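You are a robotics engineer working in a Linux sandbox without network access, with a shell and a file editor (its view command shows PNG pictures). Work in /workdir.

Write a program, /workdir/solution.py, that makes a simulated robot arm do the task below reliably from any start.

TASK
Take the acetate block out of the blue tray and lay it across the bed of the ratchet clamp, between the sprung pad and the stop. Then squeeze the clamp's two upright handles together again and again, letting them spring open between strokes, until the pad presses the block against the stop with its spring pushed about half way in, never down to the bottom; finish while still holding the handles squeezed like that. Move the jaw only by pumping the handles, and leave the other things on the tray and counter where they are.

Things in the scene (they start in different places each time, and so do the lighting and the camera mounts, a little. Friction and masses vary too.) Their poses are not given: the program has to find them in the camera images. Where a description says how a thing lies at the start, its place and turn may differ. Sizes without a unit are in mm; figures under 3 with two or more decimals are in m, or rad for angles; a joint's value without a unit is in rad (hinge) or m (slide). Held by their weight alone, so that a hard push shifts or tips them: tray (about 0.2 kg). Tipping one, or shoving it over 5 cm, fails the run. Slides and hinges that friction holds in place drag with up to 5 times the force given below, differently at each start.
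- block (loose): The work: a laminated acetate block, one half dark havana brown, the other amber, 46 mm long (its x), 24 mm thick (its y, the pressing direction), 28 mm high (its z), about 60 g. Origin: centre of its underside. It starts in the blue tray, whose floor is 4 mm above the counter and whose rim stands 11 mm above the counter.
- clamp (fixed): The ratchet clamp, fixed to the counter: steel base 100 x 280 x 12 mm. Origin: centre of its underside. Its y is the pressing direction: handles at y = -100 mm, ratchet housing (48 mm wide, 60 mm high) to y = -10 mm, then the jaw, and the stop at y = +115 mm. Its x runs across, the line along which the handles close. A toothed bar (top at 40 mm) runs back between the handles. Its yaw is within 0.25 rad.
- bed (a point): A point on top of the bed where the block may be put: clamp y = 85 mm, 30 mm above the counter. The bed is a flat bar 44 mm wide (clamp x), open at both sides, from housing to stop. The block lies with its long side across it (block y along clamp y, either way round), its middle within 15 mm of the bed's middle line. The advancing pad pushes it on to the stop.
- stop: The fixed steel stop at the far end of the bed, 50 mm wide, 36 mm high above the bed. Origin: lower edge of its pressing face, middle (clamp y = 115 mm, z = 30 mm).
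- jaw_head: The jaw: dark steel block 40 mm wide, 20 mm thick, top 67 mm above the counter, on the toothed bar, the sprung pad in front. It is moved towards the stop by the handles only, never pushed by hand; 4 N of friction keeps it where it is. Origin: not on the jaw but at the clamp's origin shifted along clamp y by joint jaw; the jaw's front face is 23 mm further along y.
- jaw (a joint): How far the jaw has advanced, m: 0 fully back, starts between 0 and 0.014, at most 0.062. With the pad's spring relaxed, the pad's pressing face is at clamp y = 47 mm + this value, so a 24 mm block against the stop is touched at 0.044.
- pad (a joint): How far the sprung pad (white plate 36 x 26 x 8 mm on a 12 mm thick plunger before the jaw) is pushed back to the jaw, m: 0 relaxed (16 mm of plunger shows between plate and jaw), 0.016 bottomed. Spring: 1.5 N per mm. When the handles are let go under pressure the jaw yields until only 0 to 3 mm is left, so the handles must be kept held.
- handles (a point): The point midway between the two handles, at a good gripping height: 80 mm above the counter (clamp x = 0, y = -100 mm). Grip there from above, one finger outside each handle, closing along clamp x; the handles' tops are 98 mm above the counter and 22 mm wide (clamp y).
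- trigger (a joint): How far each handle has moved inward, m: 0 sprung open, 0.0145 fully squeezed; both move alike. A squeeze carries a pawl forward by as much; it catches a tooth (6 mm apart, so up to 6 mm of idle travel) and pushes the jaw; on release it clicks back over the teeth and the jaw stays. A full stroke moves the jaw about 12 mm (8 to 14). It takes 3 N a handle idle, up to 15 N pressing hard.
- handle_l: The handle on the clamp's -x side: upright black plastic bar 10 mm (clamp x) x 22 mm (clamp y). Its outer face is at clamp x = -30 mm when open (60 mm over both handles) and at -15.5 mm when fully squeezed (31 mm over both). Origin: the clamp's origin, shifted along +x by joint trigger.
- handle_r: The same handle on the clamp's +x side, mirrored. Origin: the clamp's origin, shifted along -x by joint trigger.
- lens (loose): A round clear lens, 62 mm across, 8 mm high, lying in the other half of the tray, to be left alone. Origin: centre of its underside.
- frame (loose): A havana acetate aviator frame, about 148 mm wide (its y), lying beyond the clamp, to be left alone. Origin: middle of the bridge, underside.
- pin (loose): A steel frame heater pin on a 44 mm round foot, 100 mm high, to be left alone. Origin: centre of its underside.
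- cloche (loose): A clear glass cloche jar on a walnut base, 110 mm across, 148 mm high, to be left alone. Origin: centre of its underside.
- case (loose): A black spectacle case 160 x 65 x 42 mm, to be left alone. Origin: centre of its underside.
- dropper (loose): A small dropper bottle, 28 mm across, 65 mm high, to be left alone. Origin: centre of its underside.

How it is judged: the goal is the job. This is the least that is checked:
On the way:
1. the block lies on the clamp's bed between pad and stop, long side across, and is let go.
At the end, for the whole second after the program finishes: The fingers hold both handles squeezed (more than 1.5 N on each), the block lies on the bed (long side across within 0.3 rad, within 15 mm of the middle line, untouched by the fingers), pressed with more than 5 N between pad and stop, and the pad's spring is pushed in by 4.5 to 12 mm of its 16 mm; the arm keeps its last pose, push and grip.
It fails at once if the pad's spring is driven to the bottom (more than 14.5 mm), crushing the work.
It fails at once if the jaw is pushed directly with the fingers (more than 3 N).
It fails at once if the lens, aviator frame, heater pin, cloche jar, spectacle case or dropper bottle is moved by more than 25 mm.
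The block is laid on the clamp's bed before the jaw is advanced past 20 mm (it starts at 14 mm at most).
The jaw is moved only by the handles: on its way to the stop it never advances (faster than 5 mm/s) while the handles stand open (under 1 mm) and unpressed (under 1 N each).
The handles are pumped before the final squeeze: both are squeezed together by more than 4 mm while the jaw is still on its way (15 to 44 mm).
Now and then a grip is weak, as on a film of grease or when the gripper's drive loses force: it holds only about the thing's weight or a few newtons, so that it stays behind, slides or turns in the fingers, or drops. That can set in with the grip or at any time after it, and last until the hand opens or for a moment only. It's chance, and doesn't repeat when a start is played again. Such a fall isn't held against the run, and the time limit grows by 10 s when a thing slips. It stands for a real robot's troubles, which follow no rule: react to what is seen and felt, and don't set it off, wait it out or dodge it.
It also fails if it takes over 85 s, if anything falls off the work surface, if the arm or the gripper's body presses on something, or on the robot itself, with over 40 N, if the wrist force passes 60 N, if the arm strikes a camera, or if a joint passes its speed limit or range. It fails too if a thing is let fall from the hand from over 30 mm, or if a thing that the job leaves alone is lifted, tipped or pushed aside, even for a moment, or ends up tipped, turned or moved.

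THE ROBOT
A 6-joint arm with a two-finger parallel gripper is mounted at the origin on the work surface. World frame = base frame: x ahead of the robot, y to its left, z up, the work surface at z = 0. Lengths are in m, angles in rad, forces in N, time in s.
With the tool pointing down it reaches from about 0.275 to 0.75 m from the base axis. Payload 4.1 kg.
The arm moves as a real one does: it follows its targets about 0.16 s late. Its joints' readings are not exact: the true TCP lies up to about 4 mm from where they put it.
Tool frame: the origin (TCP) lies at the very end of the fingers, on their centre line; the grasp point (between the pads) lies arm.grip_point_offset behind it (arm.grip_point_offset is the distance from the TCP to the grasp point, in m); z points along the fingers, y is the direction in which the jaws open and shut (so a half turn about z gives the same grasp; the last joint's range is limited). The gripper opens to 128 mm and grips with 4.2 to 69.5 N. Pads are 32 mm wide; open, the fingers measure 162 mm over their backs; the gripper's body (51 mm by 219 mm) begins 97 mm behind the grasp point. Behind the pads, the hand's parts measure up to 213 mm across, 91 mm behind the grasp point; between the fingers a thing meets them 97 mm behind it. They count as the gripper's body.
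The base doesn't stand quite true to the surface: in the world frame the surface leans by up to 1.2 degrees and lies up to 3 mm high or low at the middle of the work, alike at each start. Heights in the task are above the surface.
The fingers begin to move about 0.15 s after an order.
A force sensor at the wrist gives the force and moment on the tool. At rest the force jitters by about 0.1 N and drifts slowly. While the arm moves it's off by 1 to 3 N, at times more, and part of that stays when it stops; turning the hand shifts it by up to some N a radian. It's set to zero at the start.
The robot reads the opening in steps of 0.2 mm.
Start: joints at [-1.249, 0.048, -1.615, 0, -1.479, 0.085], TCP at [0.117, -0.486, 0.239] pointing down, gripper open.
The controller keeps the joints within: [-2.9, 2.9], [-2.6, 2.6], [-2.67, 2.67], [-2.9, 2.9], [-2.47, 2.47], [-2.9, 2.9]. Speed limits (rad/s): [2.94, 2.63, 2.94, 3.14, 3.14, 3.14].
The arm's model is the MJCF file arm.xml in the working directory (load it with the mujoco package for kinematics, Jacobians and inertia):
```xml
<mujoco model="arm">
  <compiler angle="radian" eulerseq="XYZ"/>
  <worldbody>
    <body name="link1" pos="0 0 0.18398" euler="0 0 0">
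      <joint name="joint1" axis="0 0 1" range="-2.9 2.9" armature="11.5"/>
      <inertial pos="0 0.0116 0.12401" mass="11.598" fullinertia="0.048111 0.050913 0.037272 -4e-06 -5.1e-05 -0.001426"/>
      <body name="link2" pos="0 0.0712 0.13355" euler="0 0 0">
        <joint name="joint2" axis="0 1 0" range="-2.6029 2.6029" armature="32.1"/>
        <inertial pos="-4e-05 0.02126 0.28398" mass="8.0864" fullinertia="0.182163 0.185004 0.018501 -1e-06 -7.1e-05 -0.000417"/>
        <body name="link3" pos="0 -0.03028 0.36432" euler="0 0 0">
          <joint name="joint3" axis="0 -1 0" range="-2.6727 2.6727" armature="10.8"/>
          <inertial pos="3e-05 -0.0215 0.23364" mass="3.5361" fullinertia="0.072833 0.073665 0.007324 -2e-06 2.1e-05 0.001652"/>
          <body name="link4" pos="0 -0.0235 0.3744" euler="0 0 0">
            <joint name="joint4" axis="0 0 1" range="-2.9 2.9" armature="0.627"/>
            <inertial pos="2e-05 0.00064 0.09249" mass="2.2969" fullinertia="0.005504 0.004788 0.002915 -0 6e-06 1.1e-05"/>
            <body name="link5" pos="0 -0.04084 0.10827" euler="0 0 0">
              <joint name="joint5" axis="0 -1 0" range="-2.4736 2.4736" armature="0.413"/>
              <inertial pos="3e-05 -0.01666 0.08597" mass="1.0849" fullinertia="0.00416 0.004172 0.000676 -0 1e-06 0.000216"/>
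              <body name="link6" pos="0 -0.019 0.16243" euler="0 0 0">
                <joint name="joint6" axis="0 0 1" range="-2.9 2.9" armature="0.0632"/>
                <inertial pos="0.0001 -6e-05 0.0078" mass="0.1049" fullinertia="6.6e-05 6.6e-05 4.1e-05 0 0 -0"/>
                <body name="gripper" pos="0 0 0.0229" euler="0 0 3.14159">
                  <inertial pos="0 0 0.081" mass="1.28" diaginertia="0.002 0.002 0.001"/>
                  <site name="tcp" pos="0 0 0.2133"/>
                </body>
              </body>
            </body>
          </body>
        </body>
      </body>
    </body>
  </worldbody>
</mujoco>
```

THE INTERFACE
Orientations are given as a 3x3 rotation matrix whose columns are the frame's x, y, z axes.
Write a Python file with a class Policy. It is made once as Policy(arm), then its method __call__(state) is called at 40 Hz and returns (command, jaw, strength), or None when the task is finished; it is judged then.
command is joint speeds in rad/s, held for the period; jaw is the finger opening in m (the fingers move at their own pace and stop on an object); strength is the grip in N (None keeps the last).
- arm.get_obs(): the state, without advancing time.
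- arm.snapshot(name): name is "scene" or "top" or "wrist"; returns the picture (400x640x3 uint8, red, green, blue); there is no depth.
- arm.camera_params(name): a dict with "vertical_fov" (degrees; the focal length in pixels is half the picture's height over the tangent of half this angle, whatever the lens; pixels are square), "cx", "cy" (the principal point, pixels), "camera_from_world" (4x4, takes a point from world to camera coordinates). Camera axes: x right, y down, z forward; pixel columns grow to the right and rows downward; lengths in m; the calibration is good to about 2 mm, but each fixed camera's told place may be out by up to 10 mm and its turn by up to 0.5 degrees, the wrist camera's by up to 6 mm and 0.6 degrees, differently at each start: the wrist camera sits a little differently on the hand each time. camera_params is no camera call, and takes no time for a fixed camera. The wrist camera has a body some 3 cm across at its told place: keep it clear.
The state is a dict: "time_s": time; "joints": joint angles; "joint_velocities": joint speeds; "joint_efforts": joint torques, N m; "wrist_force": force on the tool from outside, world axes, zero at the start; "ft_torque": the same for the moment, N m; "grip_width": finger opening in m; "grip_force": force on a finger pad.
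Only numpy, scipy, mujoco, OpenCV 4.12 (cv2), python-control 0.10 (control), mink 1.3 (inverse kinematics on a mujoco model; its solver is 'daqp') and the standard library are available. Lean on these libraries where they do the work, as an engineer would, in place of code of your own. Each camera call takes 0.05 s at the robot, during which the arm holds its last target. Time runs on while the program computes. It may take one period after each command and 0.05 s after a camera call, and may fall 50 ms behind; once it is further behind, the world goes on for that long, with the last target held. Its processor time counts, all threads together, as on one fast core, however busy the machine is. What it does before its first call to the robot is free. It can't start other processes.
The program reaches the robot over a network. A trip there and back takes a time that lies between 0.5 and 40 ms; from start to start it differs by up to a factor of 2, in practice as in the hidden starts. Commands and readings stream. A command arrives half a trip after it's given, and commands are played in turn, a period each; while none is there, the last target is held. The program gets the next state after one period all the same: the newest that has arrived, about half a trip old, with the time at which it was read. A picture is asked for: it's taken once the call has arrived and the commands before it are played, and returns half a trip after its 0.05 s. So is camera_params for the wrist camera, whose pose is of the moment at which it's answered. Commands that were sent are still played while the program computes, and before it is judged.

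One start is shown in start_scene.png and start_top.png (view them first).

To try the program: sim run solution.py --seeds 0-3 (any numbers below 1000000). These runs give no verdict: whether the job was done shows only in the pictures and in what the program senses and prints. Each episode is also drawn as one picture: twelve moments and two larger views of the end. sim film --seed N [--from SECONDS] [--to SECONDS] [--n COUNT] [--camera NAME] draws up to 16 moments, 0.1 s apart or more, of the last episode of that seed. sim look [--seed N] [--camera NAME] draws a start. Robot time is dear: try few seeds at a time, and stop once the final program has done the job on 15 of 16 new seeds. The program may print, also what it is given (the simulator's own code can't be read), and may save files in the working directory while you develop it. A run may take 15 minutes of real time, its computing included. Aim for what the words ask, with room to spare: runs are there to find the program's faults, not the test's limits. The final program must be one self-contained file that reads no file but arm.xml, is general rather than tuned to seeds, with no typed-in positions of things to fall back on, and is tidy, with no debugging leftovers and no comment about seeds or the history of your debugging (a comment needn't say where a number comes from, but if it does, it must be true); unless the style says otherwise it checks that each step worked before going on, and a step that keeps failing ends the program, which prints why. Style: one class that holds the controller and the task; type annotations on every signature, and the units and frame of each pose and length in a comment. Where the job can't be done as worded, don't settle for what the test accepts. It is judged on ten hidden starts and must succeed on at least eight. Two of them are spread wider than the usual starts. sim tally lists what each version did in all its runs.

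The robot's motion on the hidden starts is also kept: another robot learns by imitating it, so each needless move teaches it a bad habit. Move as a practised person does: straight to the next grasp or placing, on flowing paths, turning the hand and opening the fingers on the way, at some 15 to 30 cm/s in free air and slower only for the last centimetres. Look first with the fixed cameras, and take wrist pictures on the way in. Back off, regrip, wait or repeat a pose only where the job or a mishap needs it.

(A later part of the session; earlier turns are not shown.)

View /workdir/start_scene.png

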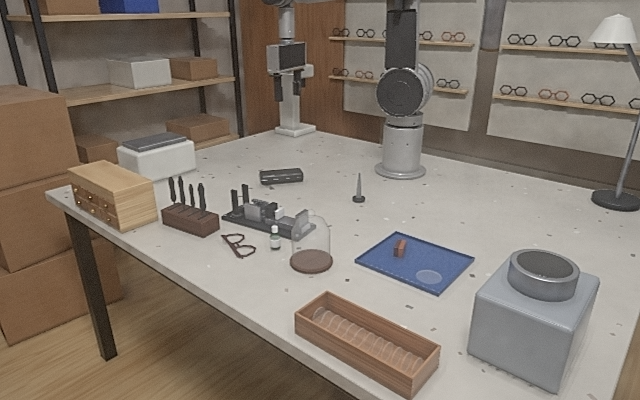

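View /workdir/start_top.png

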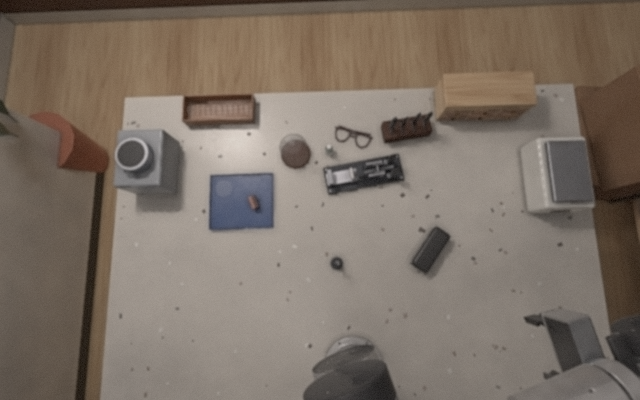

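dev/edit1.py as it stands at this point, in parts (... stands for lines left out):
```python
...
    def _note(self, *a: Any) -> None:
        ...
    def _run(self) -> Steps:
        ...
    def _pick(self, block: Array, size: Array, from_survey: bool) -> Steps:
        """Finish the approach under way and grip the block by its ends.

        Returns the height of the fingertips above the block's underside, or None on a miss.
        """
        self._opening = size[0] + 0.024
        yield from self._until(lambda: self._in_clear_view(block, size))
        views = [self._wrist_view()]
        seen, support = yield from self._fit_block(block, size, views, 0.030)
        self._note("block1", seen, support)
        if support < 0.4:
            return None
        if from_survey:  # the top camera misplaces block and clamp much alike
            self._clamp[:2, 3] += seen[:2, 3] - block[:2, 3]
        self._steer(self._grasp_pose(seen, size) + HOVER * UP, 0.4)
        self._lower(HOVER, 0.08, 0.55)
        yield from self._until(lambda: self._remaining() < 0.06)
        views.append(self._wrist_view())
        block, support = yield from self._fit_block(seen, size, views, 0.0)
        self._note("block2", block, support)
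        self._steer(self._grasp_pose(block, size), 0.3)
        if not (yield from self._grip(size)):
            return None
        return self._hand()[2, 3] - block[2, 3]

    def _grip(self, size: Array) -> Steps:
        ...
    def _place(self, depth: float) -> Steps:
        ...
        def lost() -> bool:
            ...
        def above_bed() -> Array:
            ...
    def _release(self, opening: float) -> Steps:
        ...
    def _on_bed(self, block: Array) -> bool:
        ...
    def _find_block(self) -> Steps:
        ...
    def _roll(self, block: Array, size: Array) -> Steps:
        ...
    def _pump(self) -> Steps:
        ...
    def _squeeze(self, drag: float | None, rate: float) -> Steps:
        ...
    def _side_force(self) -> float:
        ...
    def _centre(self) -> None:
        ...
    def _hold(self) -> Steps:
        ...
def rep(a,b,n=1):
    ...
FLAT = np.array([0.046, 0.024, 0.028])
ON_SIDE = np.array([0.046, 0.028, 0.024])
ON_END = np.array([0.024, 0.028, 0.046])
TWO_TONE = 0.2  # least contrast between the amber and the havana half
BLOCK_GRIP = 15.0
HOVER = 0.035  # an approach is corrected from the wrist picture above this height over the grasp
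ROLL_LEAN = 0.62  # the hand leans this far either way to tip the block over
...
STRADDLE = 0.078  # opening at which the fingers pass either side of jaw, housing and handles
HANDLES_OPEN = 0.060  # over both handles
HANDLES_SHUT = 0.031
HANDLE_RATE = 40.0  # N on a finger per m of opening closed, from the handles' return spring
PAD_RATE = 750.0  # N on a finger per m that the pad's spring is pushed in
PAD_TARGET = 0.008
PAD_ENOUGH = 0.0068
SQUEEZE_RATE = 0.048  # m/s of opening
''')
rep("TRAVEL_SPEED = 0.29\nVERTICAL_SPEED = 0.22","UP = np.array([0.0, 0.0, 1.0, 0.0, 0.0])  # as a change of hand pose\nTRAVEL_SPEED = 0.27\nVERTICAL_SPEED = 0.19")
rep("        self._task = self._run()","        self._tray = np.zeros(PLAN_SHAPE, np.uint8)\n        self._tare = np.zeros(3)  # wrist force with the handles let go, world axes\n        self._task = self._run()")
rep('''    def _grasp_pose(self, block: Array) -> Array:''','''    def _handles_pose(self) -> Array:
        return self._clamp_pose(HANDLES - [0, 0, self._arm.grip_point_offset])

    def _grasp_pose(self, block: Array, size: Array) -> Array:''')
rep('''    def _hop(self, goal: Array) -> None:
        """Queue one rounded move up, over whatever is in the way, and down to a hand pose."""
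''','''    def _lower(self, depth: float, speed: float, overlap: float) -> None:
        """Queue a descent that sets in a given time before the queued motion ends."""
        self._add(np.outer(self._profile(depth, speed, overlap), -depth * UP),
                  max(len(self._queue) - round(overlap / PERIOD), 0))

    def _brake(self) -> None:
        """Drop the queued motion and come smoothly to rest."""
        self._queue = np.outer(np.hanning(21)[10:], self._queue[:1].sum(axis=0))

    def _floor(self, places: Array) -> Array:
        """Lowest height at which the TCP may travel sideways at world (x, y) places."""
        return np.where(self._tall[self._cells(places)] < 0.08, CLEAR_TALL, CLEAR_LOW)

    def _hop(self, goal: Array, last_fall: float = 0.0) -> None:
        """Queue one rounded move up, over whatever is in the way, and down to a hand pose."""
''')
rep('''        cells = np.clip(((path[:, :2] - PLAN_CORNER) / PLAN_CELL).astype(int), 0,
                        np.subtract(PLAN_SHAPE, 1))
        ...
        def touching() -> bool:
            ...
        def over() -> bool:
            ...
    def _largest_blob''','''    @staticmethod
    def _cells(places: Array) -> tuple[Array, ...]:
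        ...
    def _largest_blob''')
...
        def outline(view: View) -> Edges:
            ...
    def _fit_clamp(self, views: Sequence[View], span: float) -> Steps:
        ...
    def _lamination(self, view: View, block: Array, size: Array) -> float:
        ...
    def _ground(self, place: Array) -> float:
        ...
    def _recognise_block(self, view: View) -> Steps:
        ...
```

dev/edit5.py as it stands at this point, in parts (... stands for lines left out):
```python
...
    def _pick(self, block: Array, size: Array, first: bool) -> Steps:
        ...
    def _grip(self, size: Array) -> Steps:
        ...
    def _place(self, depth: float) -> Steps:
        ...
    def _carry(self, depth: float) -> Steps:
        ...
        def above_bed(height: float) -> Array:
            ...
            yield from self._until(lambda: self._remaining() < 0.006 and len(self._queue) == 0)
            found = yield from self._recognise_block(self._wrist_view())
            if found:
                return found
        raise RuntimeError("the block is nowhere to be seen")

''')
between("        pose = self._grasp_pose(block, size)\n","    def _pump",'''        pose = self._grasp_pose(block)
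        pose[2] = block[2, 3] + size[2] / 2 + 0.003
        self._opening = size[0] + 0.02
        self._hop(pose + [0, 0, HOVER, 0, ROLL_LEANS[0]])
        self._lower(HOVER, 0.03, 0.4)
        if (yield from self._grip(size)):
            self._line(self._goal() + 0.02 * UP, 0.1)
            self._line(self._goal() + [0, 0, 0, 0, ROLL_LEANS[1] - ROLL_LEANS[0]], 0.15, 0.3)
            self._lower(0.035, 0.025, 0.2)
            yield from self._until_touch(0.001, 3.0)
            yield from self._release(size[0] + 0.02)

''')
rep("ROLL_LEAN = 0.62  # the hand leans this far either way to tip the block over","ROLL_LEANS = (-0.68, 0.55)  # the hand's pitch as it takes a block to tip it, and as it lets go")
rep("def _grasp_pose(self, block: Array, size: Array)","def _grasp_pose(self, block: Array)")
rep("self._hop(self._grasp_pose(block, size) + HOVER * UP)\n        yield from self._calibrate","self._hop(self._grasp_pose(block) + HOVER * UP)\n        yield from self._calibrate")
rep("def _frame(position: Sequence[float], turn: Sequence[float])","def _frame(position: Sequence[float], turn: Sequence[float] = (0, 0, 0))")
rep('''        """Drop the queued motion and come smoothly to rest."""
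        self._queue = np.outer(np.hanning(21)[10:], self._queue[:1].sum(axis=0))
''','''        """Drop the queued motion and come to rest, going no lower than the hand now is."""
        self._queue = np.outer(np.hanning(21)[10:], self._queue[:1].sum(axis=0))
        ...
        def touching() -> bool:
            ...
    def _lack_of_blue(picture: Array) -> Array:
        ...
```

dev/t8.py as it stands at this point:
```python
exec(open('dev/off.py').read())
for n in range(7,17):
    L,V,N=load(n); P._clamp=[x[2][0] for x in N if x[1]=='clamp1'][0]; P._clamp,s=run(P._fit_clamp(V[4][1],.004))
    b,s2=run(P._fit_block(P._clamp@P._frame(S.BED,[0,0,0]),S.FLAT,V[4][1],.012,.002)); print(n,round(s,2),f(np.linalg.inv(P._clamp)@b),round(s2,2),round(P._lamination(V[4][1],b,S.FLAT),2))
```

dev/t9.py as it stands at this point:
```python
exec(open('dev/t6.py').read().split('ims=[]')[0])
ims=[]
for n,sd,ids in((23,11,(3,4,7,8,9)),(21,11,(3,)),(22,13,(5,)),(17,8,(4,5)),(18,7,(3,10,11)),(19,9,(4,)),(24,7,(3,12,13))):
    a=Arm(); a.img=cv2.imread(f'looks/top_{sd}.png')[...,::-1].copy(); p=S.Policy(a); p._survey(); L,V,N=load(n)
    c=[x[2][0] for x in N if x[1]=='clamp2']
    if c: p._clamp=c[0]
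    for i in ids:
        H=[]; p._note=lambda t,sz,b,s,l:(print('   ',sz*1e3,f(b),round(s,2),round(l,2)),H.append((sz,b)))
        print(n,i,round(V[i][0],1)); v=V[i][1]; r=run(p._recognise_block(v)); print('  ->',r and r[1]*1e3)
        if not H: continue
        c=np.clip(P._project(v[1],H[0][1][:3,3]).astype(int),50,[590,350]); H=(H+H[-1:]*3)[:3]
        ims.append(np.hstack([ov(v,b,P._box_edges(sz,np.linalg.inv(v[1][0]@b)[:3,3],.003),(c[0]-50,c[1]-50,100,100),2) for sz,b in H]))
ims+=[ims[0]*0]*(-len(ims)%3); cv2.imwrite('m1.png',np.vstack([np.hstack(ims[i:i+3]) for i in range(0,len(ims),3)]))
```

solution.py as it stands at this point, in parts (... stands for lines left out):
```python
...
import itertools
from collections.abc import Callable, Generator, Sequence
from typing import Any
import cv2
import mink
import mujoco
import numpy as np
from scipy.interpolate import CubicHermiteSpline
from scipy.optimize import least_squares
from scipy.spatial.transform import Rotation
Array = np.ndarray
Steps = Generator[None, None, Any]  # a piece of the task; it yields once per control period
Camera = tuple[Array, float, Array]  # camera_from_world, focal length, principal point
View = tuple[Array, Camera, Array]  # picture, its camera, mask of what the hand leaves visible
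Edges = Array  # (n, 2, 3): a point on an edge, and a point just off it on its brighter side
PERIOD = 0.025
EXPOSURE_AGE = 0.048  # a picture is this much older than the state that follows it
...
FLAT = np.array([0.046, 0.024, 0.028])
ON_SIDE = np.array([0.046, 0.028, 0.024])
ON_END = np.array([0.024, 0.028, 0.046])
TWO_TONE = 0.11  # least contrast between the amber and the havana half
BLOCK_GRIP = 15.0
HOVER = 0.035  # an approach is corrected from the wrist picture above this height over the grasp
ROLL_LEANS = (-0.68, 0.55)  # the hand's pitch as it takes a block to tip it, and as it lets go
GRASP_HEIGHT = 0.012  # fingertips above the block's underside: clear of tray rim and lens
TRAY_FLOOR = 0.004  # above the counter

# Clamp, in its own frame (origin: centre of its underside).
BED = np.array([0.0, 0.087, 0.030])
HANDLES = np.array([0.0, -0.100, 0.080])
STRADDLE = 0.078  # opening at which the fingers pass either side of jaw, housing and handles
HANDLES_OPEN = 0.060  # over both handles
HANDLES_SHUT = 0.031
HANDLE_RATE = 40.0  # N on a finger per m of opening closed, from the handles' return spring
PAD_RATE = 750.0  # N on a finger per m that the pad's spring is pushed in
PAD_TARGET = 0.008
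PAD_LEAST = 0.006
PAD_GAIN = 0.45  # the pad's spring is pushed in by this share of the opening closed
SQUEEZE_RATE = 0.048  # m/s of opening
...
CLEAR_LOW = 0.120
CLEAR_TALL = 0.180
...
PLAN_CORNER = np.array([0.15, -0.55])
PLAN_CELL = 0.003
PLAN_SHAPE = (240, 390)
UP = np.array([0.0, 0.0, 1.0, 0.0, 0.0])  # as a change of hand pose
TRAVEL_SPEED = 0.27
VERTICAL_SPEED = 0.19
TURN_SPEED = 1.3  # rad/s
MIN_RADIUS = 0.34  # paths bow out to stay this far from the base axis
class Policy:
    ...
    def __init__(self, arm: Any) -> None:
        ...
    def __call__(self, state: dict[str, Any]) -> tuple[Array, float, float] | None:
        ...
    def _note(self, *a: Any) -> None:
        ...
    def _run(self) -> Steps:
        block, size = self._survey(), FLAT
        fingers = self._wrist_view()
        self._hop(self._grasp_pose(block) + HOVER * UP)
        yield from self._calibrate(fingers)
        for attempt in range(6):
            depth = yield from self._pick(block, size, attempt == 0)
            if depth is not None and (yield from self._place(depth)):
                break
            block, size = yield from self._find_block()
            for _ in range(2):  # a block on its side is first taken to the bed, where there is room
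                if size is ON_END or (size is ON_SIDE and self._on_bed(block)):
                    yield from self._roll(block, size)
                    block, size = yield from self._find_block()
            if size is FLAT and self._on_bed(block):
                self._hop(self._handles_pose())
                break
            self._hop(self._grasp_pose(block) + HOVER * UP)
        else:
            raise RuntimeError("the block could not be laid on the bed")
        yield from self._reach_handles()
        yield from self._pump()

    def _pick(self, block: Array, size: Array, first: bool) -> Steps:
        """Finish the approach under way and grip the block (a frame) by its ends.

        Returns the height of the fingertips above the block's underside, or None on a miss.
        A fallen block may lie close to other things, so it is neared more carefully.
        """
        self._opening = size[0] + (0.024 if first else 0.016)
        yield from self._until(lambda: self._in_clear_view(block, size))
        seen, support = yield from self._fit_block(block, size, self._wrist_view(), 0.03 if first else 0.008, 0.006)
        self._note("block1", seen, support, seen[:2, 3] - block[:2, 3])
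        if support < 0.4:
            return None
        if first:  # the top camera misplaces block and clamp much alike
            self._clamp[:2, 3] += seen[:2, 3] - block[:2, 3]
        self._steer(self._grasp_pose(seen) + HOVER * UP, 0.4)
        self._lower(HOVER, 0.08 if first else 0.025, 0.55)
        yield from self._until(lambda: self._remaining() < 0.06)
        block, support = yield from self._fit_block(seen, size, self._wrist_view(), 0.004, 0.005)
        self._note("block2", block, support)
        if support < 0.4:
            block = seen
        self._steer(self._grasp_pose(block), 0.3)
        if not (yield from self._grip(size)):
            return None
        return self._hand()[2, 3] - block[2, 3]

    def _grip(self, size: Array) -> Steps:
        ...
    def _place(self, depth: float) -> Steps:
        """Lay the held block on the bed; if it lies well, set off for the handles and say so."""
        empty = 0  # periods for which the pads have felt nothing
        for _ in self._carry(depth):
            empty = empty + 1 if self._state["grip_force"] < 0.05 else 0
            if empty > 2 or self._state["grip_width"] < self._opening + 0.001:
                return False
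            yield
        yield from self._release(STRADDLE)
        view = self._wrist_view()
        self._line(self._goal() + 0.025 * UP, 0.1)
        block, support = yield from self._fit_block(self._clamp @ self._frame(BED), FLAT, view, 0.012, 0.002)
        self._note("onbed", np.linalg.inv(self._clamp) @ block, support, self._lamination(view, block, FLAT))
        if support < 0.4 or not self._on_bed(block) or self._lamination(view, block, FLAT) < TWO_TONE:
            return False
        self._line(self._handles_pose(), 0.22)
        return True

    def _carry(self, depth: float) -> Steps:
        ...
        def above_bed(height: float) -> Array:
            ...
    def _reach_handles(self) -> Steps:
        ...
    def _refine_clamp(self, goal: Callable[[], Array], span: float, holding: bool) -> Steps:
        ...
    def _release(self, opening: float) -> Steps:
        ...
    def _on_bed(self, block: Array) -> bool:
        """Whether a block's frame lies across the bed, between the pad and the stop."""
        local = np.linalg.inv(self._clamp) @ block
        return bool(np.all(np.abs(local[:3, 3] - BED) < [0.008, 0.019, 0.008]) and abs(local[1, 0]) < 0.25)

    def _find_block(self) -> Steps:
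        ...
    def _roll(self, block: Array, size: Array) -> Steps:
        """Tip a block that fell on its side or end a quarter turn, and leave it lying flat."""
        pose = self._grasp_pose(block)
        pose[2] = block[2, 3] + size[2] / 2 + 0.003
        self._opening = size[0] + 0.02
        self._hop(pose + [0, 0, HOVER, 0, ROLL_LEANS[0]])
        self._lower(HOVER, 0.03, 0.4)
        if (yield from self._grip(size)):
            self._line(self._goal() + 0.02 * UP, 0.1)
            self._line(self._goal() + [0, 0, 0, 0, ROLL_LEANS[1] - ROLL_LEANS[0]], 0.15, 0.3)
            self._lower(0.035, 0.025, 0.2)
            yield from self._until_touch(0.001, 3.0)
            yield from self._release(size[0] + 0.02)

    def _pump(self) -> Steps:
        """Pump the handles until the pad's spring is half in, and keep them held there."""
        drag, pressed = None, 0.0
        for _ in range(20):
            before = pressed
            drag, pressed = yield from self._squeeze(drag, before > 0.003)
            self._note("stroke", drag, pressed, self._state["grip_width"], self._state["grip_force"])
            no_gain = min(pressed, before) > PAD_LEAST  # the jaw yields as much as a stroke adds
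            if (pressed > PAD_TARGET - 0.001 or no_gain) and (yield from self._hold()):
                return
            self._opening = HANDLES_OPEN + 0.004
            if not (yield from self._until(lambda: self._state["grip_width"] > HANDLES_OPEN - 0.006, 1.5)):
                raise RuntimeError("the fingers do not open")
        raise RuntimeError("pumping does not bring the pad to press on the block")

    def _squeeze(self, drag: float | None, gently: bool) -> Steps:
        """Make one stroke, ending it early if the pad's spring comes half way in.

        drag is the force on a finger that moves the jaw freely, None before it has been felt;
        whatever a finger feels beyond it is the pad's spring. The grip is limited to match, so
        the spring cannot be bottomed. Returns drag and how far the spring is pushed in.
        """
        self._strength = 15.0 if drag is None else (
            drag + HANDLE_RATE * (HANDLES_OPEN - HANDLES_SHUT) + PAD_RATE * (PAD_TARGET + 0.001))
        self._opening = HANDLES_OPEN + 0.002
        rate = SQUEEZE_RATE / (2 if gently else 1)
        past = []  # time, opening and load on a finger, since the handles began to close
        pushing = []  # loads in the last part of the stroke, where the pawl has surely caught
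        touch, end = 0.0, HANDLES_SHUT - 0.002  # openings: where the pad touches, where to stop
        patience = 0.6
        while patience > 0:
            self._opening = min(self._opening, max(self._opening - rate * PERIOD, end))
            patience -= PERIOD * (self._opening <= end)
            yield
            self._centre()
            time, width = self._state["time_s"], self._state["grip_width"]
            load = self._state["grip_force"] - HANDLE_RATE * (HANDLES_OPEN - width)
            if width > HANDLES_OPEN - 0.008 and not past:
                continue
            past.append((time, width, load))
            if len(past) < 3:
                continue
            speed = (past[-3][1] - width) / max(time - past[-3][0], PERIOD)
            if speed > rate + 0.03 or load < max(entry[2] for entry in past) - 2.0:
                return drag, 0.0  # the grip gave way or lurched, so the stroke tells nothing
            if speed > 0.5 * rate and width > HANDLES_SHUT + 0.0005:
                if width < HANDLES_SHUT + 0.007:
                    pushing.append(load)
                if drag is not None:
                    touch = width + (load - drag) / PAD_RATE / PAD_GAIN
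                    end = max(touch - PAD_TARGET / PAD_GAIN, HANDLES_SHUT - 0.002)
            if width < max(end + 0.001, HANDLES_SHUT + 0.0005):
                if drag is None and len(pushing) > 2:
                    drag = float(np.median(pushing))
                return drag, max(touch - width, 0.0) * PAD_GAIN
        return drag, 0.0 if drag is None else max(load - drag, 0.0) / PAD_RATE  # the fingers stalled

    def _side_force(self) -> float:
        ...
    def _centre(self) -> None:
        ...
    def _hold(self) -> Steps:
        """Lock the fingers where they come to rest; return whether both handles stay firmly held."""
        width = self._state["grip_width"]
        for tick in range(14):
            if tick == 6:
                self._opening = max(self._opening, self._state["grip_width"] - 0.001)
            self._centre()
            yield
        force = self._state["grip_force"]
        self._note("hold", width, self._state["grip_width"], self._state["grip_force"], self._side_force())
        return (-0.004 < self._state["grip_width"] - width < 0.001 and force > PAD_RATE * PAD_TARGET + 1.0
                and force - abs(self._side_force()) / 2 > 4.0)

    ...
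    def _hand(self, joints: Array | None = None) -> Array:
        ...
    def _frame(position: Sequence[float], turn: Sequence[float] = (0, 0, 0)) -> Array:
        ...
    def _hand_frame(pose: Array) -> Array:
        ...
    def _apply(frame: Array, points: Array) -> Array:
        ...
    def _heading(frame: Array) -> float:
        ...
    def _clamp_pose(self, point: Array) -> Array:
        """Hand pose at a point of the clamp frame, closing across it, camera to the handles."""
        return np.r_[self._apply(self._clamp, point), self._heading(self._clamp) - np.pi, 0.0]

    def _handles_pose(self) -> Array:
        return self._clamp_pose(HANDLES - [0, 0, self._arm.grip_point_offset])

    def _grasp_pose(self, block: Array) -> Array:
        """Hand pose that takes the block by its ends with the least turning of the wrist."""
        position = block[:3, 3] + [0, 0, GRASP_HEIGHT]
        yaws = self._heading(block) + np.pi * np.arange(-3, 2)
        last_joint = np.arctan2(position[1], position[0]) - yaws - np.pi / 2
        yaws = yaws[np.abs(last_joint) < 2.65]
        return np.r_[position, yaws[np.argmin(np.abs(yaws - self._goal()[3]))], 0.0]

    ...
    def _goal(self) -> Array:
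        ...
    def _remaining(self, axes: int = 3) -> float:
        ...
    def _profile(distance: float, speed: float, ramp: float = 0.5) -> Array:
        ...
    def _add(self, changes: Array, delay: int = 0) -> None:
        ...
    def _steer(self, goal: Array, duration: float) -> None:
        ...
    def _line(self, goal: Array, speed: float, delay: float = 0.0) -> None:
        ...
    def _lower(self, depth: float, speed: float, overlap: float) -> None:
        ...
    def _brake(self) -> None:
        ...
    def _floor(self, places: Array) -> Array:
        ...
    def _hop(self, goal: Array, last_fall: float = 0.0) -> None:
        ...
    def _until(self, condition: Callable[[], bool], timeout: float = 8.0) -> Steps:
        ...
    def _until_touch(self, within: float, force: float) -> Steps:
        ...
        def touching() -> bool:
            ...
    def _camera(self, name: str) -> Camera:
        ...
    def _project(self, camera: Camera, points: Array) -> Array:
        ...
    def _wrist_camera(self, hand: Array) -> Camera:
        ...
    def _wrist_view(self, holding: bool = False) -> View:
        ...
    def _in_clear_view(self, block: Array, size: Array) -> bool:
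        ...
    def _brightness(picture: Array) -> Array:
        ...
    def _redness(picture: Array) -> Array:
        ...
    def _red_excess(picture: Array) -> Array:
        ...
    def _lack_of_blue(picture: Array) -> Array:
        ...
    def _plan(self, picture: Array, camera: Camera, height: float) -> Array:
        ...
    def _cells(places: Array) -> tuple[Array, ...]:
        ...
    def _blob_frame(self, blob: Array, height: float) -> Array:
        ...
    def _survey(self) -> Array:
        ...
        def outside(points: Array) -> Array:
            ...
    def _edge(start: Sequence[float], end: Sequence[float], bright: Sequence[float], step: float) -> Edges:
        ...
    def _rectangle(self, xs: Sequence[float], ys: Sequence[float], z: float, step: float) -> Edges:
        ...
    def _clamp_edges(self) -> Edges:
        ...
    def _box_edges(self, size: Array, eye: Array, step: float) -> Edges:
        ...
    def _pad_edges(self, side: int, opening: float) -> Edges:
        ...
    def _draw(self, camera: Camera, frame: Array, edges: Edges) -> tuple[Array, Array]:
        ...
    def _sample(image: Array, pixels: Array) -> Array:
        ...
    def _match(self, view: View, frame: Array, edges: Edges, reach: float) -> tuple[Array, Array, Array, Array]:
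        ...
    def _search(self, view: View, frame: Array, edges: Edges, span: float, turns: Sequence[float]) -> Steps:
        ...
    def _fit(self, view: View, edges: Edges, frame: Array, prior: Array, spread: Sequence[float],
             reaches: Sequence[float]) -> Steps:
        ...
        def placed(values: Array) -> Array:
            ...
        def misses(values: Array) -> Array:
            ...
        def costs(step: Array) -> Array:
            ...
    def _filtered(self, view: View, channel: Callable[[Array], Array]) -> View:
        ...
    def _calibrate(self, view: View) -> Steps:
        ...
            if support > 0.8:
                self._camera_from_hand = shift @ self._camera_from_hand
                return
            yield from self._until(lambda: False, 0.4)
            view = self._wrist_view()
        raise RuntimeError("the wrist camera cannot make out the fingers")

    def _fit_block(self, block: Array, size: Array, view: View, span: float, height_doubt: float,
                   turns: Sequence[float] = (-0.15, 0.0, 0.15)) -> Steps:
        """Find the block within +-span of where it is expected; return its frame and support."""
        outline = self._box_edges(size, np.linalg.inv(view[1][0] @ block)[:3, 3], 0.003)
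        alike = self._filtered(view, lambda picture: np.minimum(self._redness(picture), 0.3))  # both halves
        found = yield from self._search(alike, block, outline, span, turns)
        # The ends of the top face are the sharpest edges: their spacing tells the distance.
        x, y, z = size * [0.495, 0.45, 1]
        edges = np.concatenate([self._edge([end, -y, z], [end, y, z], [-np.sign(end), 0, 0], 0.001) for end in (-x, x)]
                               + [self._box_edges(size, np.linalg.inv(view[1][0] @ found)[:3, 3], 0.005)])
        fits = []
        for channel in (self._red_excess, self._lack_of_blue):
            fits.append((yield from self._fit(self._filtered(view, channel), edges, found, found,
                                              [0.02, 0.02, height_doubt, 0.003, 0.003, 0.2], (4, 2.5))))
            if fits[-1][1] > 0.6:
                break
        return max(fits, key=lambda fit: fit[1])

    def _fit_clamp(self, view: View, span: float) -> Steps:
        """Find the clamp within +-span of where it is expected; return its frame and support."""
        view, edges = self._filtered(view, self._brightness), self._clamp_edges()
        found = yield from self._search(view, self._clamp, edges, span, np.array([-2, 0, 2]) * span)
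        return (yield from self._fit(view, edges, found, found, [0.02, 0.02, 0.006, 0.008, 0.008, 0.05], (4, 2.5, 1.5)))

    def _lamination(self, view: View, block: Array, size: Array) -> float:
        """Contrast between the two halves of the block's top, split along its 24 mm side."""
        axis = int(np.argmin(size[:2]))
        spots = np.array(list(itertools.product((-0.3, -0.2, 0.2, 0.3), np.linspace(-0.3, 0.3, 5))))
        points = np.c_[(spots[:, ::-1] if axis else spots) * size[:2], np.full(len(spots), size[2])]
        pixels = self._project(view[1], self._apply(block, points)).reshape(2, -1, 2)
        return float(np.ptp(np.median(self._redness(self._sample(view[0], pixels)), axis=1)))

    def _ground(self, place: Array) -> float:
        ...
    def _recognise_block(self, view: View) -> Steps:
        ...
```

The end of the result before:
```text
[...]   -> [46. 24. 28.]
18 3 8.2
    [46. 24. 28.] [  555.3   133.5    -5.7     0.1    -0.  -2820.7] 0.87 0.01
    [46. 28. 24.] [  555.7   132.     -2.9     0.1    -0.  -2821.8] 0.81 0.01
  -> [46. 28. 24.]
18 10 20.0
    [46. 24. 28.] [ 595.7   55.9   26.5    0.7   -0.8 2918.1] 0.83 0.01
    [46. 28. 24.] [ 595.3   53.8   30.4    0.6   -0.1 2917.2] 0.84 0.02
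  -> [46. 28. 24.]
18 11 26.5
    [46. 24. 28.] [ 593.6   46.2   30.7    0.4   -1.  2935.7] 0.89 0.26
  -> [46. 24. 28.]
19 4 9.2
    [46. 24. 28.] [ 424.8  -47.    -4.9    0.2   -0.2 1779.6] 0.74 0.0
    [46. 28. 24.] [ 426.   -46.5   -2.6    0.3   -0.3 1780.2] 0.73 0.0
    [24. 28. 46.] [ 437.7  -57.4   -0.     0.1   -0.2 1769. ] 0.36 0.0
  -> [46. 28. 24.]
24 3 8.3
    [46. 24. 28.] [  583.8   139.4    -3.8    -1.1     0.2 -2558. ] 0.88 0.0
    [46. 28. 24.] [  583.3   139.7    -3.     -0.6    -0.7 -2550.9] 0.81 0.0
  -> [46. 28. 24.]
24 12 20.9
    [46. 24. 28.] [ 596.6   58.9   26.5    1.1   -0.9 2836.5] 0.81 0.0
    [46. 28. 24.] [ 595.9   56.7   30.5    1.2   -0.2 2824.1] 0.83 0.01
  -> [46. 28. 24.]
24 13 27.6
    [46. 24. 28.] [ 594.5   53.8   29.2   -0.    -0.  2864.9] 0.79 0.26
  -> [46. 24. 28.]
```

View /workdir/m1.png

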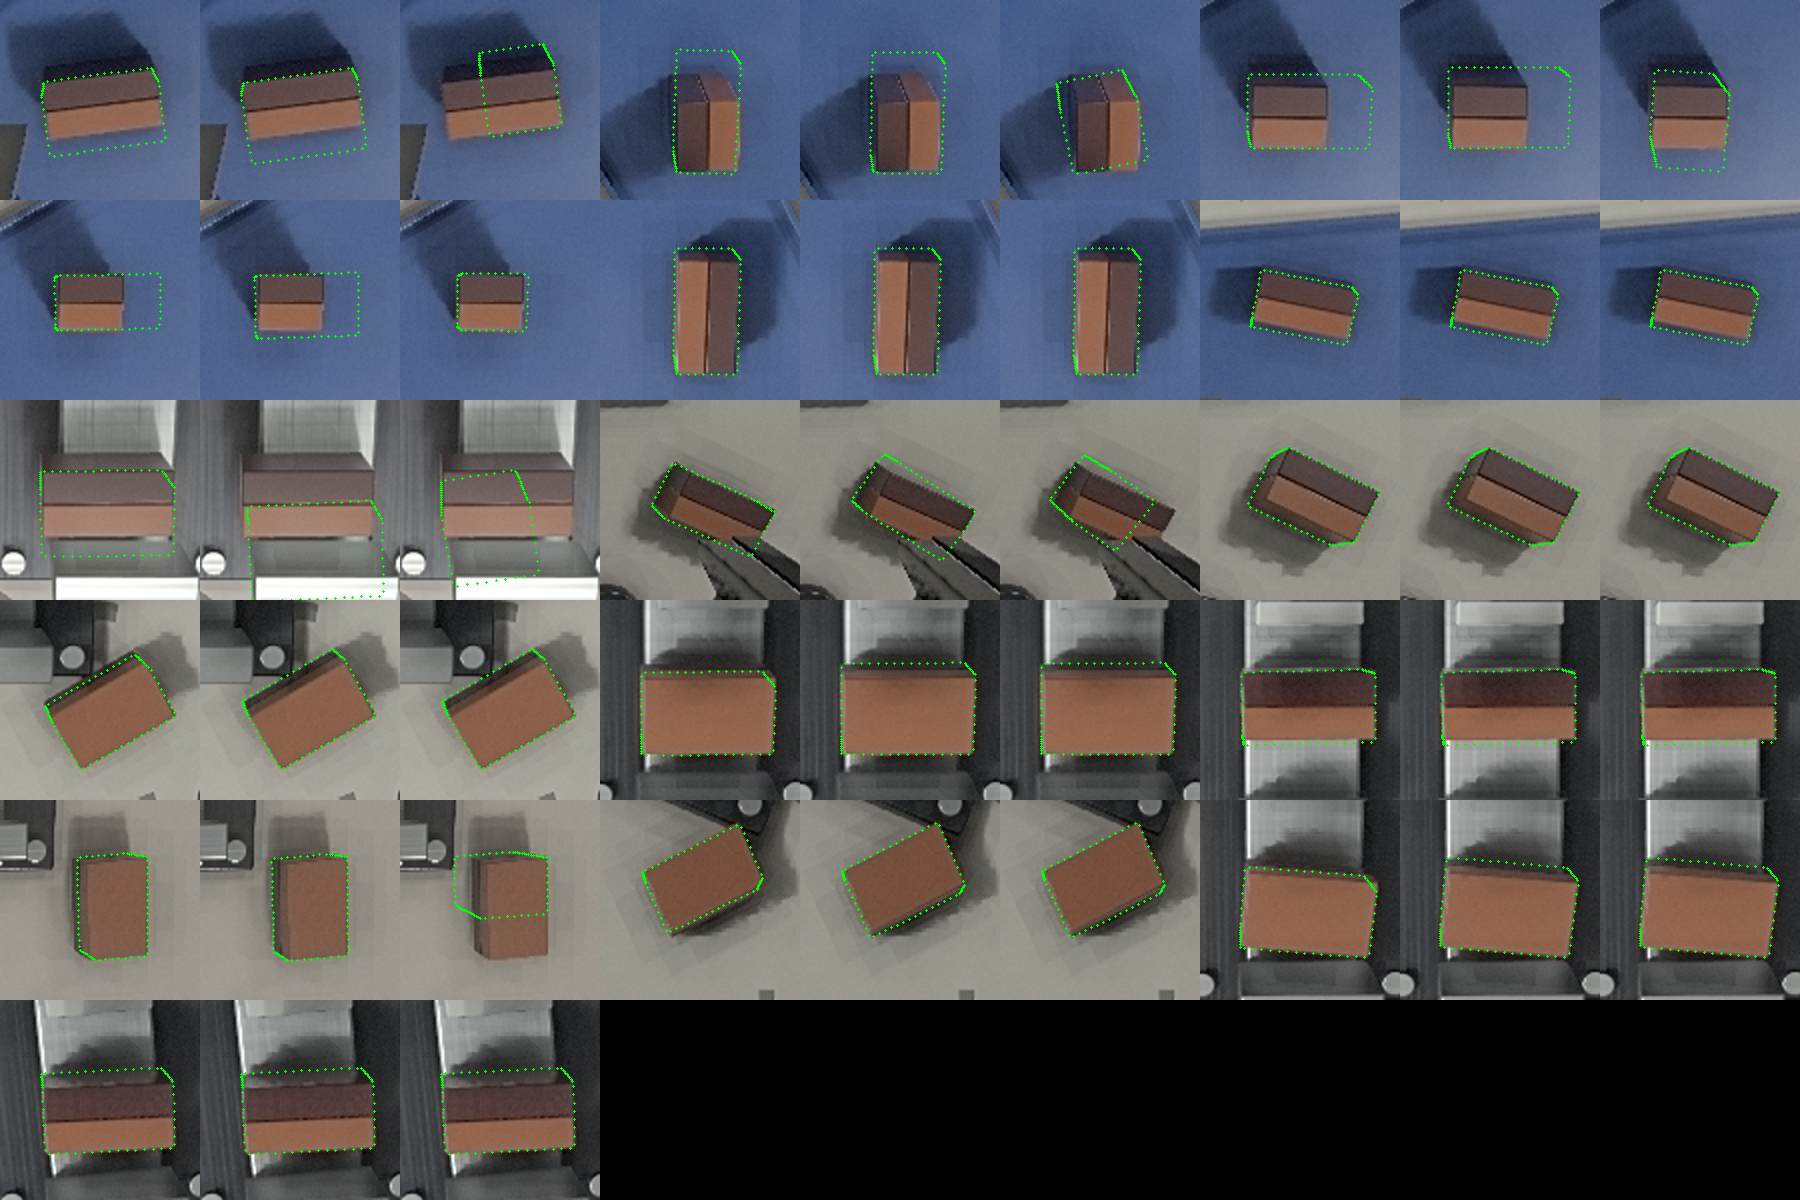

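```bash
cd /workdir; cat > dev/edit8.py <<'E'
exec(open('dev/ed.py').read())
between("    def _fit_block","    def _fit_clamp",'''    def _block_edges(self, block: Array, size: Array, view: View, end_step: float) -> Edges:
        """The block's top and its outline: the glossy sides may mirror it or its surroundings."""
        x, y, z = size * [0.495, 0.495, 1]
        edges = [self._box_edges(size, np.linalg.inv(view[1][0] @ block)[:3, 3], 0.005)]
        for side in (-1, 1):
            edges.append(self._edge([-x, side * y, z], [x, side * y, z], [0, -side, 0], 0.005))
            edges.append(self._edge([side * x, -0.9 * y, z], [side * x, 0.9 * y, z], [-side, 0, 0], end_step))
        return np.concatenate(edges)

    def _fit_block(self, block: Array, size: Array, view: View, span: float, height_doubt: float,
                   turn: float = 0.15) -> Steps:
        """Find the block within +-span and +-turn of a frame; return its frame and support."""
        alike = self._filtered(view, lambda picture: np.minimum(self._redness(picture), 0.3))  # both halves
        found = yield from self._search(alike, block, self._block_edges(block, size, view, 0.004), span,
                                        np.arange(-turn, turn + 0.01, 0.15))
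        edges = self._block_edges(found, size, view, 0.001)  # the ends' spacing tells the distance best
        fits = []
        for channel in (self._red_excess, self._lack_of_blue):
            fits.append((yield from self._fit(self._filtered(view, channel), edges, found, found,
                                              [0.02, 0.02, height_doubt, 0.003, 0.003, 0.2], (4, 2.5))))
            if fits[-1][1] > 0.6:
                break
        return max(fits, key=lambda fit: fit[1])

''')
between("    def _lamination",None,'''    def _lies_as(self, view: View, block: Array, size: Array) -> bool:
        """Whether the block's top has the colours it should: acetate from end to end, and
        split into amber and havana unless it lies on its side."""
        spots = np.array(list(itertools.product((-0.25, 0.25), np.linspace(-0.4, 0.4, 9))))
        points = np.c_[(spots if size is ON_END else spots[:, ::-1]) * size[:2], np.full(len(spots), size[2])]
        pixels = self._project(view[1], self._apply(block, points)).reshape(2, -1, 2)
        darker, redder = sorted(self._redness(self._sample(cv2.blur(view[0], (3, 3)), pixels)), key=np.median)
        two_tone = np.median(redder) - np.median(darker) > TWO_TONE
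        self._note("tones", darker.min(), np.median(darker), redder.min(), np.median(redder))
        return bool(redder.min() > max(0.55 * np.median(redder), 0.05) and np.median(darker) > -0.1
                    and two_tone != (size is ON_SIDE))

    def _clamp_top(self, places: Array) -> Array:
        """World height of the clamp at world (x, y) places; far below where there is none."""
        x, y = np.moveaxis((places - self._clamp[:2, 3]) @ self._clamp[:2, :2], -1, 0)
        return self._clamp[2, 3] + np.max([np.where((np.abs(x) < half) & (low < y) & (y < high), top, -1.0)
                                           for half, low, high, top in CLAMP_PARTS], axis=0)

    def _recognise_block(self, view: View) -> Steps:
        """Find the block anywhere in a wrist picture; return its frame and size as it lies."""
        level = FLAT[2]
        redness = self._plan(self._redness(view[0]), view[1], level)
        shown = self._plan(np.pad(view[2][1:-1, 1:-1], 1), view[1], level) > 0
        red = shown & (redness > np.median(redness[shown & (redness > -0.1)]) + 0.1)
        count, labels = cv2.connectedComponents(cv2.morphologyEx(red.astype(np.uint8), cv2.MORPH_OPEN, np.ones((4, 4))))
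        eye = np.linalg.inv(view[1][0])[:3, 3]
        for label in range(1, count):
            blob = self._blob_frame(labels == label, level)
            cell = self._cells(blob[:2, 3])
            if not 0.0003 < np.sum(labels == label) * PLAN_CELL ** 2 < 0.003 or self._brown[cell]:
                continue
            ground = np.clip(self._clamp_top(blob[:2, 3]), TRAY_FLOOR * self._tray[cell], self._clamp[2, 3] + BED[2])
            for size, heading, turn in ((FLAT, 0, 0.45), (ON_SIDE, 0, 0.45), (ON_END, 0, 0.75), (ON_END, np.pi / 2, 0.75)):
                top = eye + (blob[:3, 3] - eye) * (eye[2] - ground - size[2]) / (eye[2] - level)
                guess = self._frame([*top[:2], ground], [0, 0, self._heading(blob) + heading])
                block, support = yield from self._fit_block(guess, size, view, 0.012, 0.004, turn)
                self._note("hyp", size, block, support, 0.0)
                if support > 0.5 and self._lies_as(view, block, size):
                    return block, size
        return None
''')
rep('''support, self._lamination(view, block, FLAT))
        if support < 0.4 or not self._on_bed(block) or self._lamination(view, block, FLAT) < TWO_TONE:''','''support)
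        if support < 0.4 or not self._on_bed(block) or not self._lies_as(view, block, FLAT):''')
rep("[0.008, 0.019, 0.008]","[0.011, 0.019, 0.008]")
rep("STRADDLE = 0.078",'''CLAMP_PARTS = (  # half width (x), from y, to y, top (z)
    (0.050, -0.140, 0.140, 0.012),  # base
    (0.046, 0.124, 0.136, 0.016),  # screws
    (0.022, -0.010, 0.115, 0.030),  # bed
    (0.025, 0.115, 0.129, 0.066),  # stop
    (0.024, -0.066, 0.061, 0.067),  # housing, jaw and pad
)
STRADDLE = 0.078''')
between("    def _grasp_pose","        yaws = self._heading",'''    def _grasp_pose(self, block: Array, size: Array) -> Array:
        """Hand pose that takes the block by its ends, with the least turning of the wrist.

        Beside the clamp, it is shifted or raised as far as the fingers need to clear that.
        """
        reach = size[0] / 2 + np.linspace(0.001, 0.027, 8)
        fingers = np.array(list(itertools.product([*reach, *-reach], np.linspace(-0.018, 0.018, 10), [0])))
        options = []
        for shift in (0, -0.004, 0.004, -0.008, 0.008):
            centre = block @ self._frame([0, shift, GRASP_HEIGHT])
            clear = self._clamp_top(self._apply(centre, fingers)[:, :2]).max() + 0.003
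            options.append(np.r_[centre[:2, 3], max(block[2, 3] + GRASP_HEIGHT, clear)])
        position = min(options, key=lambda option: option[2])
        if position[2] > block[2, 3] + size[2] - 0.004:
            raise RuntimeError("the block lies where the fingers cannot get at it")
''')
s=s.replace("_grasp_pose(block)","_grasp_pose(block, size)").replace("_grasp_pose(seen)","_grasp_pose(seen, size)")
between("        pose = self._grasp_pose(block, size)\n","            self._lower(0.035",'''        if size is ON_END and self._clamp_top(block[:2, 3]) > -0.5:
            raise RuntimeError("the block stands on end on the clamp, with no room to tip it")
        take = self._grasp_pose(block, size)
        leave = self._clamp_pose(BED - [0, 0.002, 0]) if size is ON_SIDE else take.copy()
        take[2::2] = block[2, 3] + size[2] / 2 + 0.003, ROLL_LEANS[0]
        leave[2::2] = take[2] + 0.02, ROLL_LEANS[1]
        self._opening = size[0] + 0.02
        self._hop(take + HOVER * UP)
        self._lower(HOVER, 0.03, 0.4)
        if (yield from self._grip(size)):
            self._line(take + 0.02 * UP, 0.1)
            self._line(leave, 0.15, 0.3)
''')
between("        drag, pressed = None, 0.0","            self._opening = HANDLES_OPEN + 0.004",'''        drag, furthest, gently = None, 0.0, False
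        for _ in range(20):
            drag, pressed = yield from self._squeeze(drag, gently)
            self._note("stroke", drag, pressed, self._state["grip_width"], self._state["grip_force"])
            if pressed is not None:
                no_gain = min(pressed, furthest) > PAD_LEAST  # the jaw yields as much as a stroke adds
                if (pressed > PAD_TARGET - 0.001 or no_gain) and (yield from self._hold()):
                    return
                furthest = max(furthest, pressed)
            gently = pressed is None or furthest > 0.003
''')
rep("return drag, 0.0  # the grip gave way or lurched, so the stroke tells nothing","return drag, None")
rep("        return drag, 0.0 if drag is None else max(load - drag, 0.0) / PAD_RATE  # the fingers stalled","        return drag, (load - drag) / PAD_RATE if drag is not None and load > drag else None  # stalled")
rep("Returns drag and how far the spring is pushed in.","Returns drag and how far the spring is pushed in, which\n        is None if the grip gave way or lurched, so that the stroke tells nothing.")
rep("(PAD_TARGET + 0.001))","(PAD_TARGET + 0.0007))")
rep('''(-0.004 < self._state["grip_width"] - width < 0.001''','''(self._state["grip_width"] < width + 0.001''')
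save()
E
python dev/edit8.py; sed -i 's/p._note=lambda t,sz,b,s,l:(print(.*$/p._note=lambda t,*a:print("     ",np.array(a)*100) if t=="tones" else (print("   ",a[0]*1e3,f(a[1]),round(a[2],2)),H.append(a[:2]))/; s/H=(H+H\[-1:\]\*3)\[:3\]/H=H[-1:]/; s/%3)/%8)/; s/i+3/i+8/; s/len(ims),3)/len(ims),8)/' dev/t9.py; python dev/t9.py
cat > dev/t8.py <<'E'
exec(open('dev/off.py').read())
tones=[]; P._note=lambda t,*a:tones.append(np.array(a)*100)
for n in [*range(7,17),20]:
    L,V,N=load(n); g=lambda k:[x[2][0] for x in N if x[1]==k][0]; k=5 if n==20 else 4
    P._clamp=g('clamp1'); P._clamp,s=run(P._fit_clamp(V[k][1],.004))
    b,s2=run(P._fit_block(P._clamp@P._frame(S.BED,[0,0,0]),S.FLAT,V[k][1],.012,.002)); ok=P._lies_as(V[k][1],b,S.FLAT)
    T=g('block2').copy(); T[2,3]=.004; T=T@P._frame([.013,-.017,0],[0,0,.1]); b1,s1=run(P._fit_block(T,S.FLAT,V[1][1],.03,.006)); b2,s3=run(P._fit_block(b1,S.FLAT,V[2][1],.004,.005))
    print(n,f(np.linalg.inv(P._clamp)@b)[:3],round(s2,2),ok,tones[-1],'|',(f(b1)-f(g('block2')))[[0,1,2,5]],round(s1,2),(f(b2)-f(g('block2')))[[0,1,2,5]],round(s3,2))
E
python dev/t8.py
```

View /workdir/m1.png

```text
23 3 6.1
    [46. 24. 28.] [ 500.4  186.2    0.1   -0.2   -0.1 1533.4] 0.92
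      [20.8 23.7 52.9 55. ]
  -> [46. 24. 28.]
23 4 13.2
    [46. 24. 28.] [ 499.3  194.9   -1.9   -0.3    0.3 1536.6] 0.58
      [-40.   27.5 -25.1  62.5]
    [46. 28. 24.] [ 498.   194.9    0.3    0.3    0.4 1587.3] 0.4
    [24. 28. 46.] [ 501.4  196.3    1.4   -0.    -0.  1740.5] 0.41
    [24. 28. 46.] [ 500.9  196.    -0.5   -0.3   -0.4 3129.9] 0.9
      [21.5 27.8 52.6 63.1]
  -> [24. 28. 46.]
23 7 19.6
    [46. 24. 28.] [ 498.5  190.8    6.9   -0.4    0.5 1557.5] 0.42
    [46. 28. 24.] [ 498.1  190.3    3.    -0.5    0.4 1570. ] 0.39
    [24. 28. 46.] [ 505.2  199.6    7.1    1.2   -0.5 1542.6] 0.46
    [24. 28. 46.] [ 501.2  200.1   -0.9   -0.7    1.3 3128. ] 0.8
      [18.2 22.  45.2 51.4]
  -> [24. 28. 46.]
23 8 21.4
    [46. 24. 28.] [ 501.   191.2    5.7   -0.5    0.6 1578.4] 0.49
    [46. 28. 24.] [ 499.8  190.8    1.1   -0.3    0.5 1582.5] 0.36
    [24. 28. 46.] [ 499.   199.4    6.3    0.4   -0.8 1539.1] 0.5
    [24. 28. 46.] [ 501.1  199.5   -1.6    0.1    2.1 3129. ] 0.88
      [16.8 26.  42.9 60.6]
  -> [24. 28. 46.]
23 9 30.1
    [46. 24. 28.] [ 501.7  198.8    2.    -0.9   -0.6 1565. ] 0.81
      [25.4 27.  59.6 60.6]
  -> [46. 24. 28.]
21 3 7.5
    [46. 24. 28.] [  497.    128.6     2.5    -0.5     0.4 -2926.2] 0.85
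      [25.8 28.6 62.4 64.3]
  -> [46. 24. 28.]
22 5 8.9
    [46. 24. 28.] [ 654.7   54.8   32.     0.     0.2 3044.4] 0.79
      [16.5 17.  35.9 36.9]
  -> [46. 24. 28.]
17 4 8.8
    [46. 24. 28.] [ 342.4    9.5   -2.    -0.    -0.8 2857.9] 0.64
      [28.1 29.9 13.5 63.7]
    [46. 28. 24.] [ 342.6   11.6    0.7   -0.2   -0.9 2859.2] 0.59
      [28.1 30.9  9.2 56.5]
    [24. 28. 46.] [ 355.2    4.1    1.9   -0.3    0.5 2605. ] 0.36
    [24. 28. 46.] [  351.6     5.9     0.5     0.9     0.7 -1870.7] 0.69
      [28.1 29.9 51.  63.7]
  -> [24. 28. 46.]
17 5 12.3
    [46. 24. 28.] [ 343.2   10.    -2.8   -0.     0.2 2867.1] 0.75
      [18.9 20.5 50.  53.7]
  -> [46. 24. 28.]
18 3 8.2
    [46. 24. 28.] [  555.3   133.5    -5.7     0.1     0.  -2820.7] 0.8
      [56.  57.1 56.5 57.8]
    [46. 28. 24.] [  555.7   132.1    -2.8     0.     -0.  -2821.5] 0.84
      [56.5 57.1 56.  57.8]
  -> [46. 28. 24.]
18 10 20.0
    [46. 24. 28.] [ 595.7   55.7   26.7    0.6   -0.7 2916.9] 0.78
      [57.6 58.4 57.9 59. ]
    [46. 28. 24.] [ 595.3   53.8   30.5    0.5   -0.3 2916.1] 0.86
      [57.6 58.8 58.6 59.7]
  -> [46. 28. 24.]
18 11 26.5
    [46. 24. 28.] [ 593.4   45.1   30.3   -0.1   -1.4 2920.2] 0.82
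      [32.8 35.6 60.4 62.1]
  -> [46. 24. 28.]
19 4 9.2
    [46. 24. 28.] [ 424.8  -47.    -4.7    0.2   -0.2 1777.3] 0.69
      [49.3 51.2 49.8 52.1]
    [46. 28. 24.] [ 426.5  -46.5   -1.6    0.4   -0.1 1783. ] 0.78
      [49.8 51.4 49.8 52.1]
  -> [46. 28. 24.]
24 3 8.3
    [46. 24. 28.] [  583.9   139.2    -3.8    -1.2     0.6 -2554.5] 0.8
      [60.3 61.6 61.1 62.4]
    [46. 28. 24.] [  583.1   140.1    -2.5    -0.7    -0.6 -2547.6] 0.84
      [61.  61.8 60.3 62.4]
  -> [46. 28. 24.]
24 12 20.9
    [46. 24. 28.] [ 596.5   58.7   26.8    1.4   -0.8 2825.8] 0.73
      [57.5 58.1 58.7 59.1]
    [46. 28. 24.] [ 595.9   56.6   30.7    1.1   -0.2 2826.1] 0.84
      [57.  58.7 58.5 59.6]
  -> [46. 28. 24.]
24 13 27.6
    [46. 24. 28.] [ 594.6   53.9   29.1    0.     0.1 2867.6] 0.82
      [29.7 32.7 57.4 59.3]
  -> [46. 24. 28.]
7 [ 1.6 81.2 29.6] 0.78 True [25.5 28.9 48.3 51. ] | [ 1.9 -5.7  0.9  3.4] 0.84 [ 2.  -5.4 -0.3  3.9] 0.97
8 [-0.2 84.8 29.5] 0.94 True [23.  24.4 59.  60. ] | [ 0.4  1.1 -2.3  8. ] 0.99 [ 0.1 -0.  -0.   3.2] 0.95
9 [ 0.8 84.6 29.4] 0.9 True [18.4 22.2 54.7 58.5] | [ 0.   1.1 -1.7  3.4] 0.92 [-0.1  0.1 -0.2  2.2] 0.97
10 [ 1.9 83.6 31.2] 0.7 True [20.7 21.5 40.8 42.3] | [-1.1 -1.4  2.4  5. ] 0.88 [-0.   0.  -0.2  5.2] 0.92
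11 [ 0.1 84.  29.9] 0.97 True [12.7 18.2 44.9 50. ] | [-1.3 -0.9  2.5 11.8] 0.98 [-0.  -0.2  0.1  1.9] 0.94
12 [ 3.1 88.1 29.2] 0.75 True [21.5 24.2 50.6 56.3] | [ 1.3  2.2  1.5 10.4] 0.93 [-0.1 -0.1 -0.   1.7] 0.96
13 [ 0.  86.1 29.3] 0.93 True [28.1 29.6 63.3 64.4] | [-0.4  0.  -0.7  5.2] 0.99 [ 0.  -0.1  0.1  3.5] 0.97
14 [ 0.8 86.  29.7] 0.78 True [28.6 29.5 63.9 65. ] | [ 1.  -0.   8.2 11.2] 0.75 [ 0.  -0.   0.1  2.5] 0.97
15 [ 0.3 85.2 28.5] 0.72 True [26.1 26.7 55.  58.9] | [-0.9  0.6 -1.2  3.8] 0.83 [-0.2 -0.1 -0.3  1.7] 0.95
16 [-0.8 85.1 30.2] 0.76 True [14.3 19.1 40.6 41.8] | [ 1.4  2.  -1.1 -8.6] 0.81 [-0.1  0.  -0.2  0.1] 0.91
20 [-0.5 85.5 28.4] 0.98 True [24.  27.2 50.5 55.4] | [-0.8 -0.8  1.9 23. ] 0.78 [-0.1  0.  -0.2  3.6] 0.96
```

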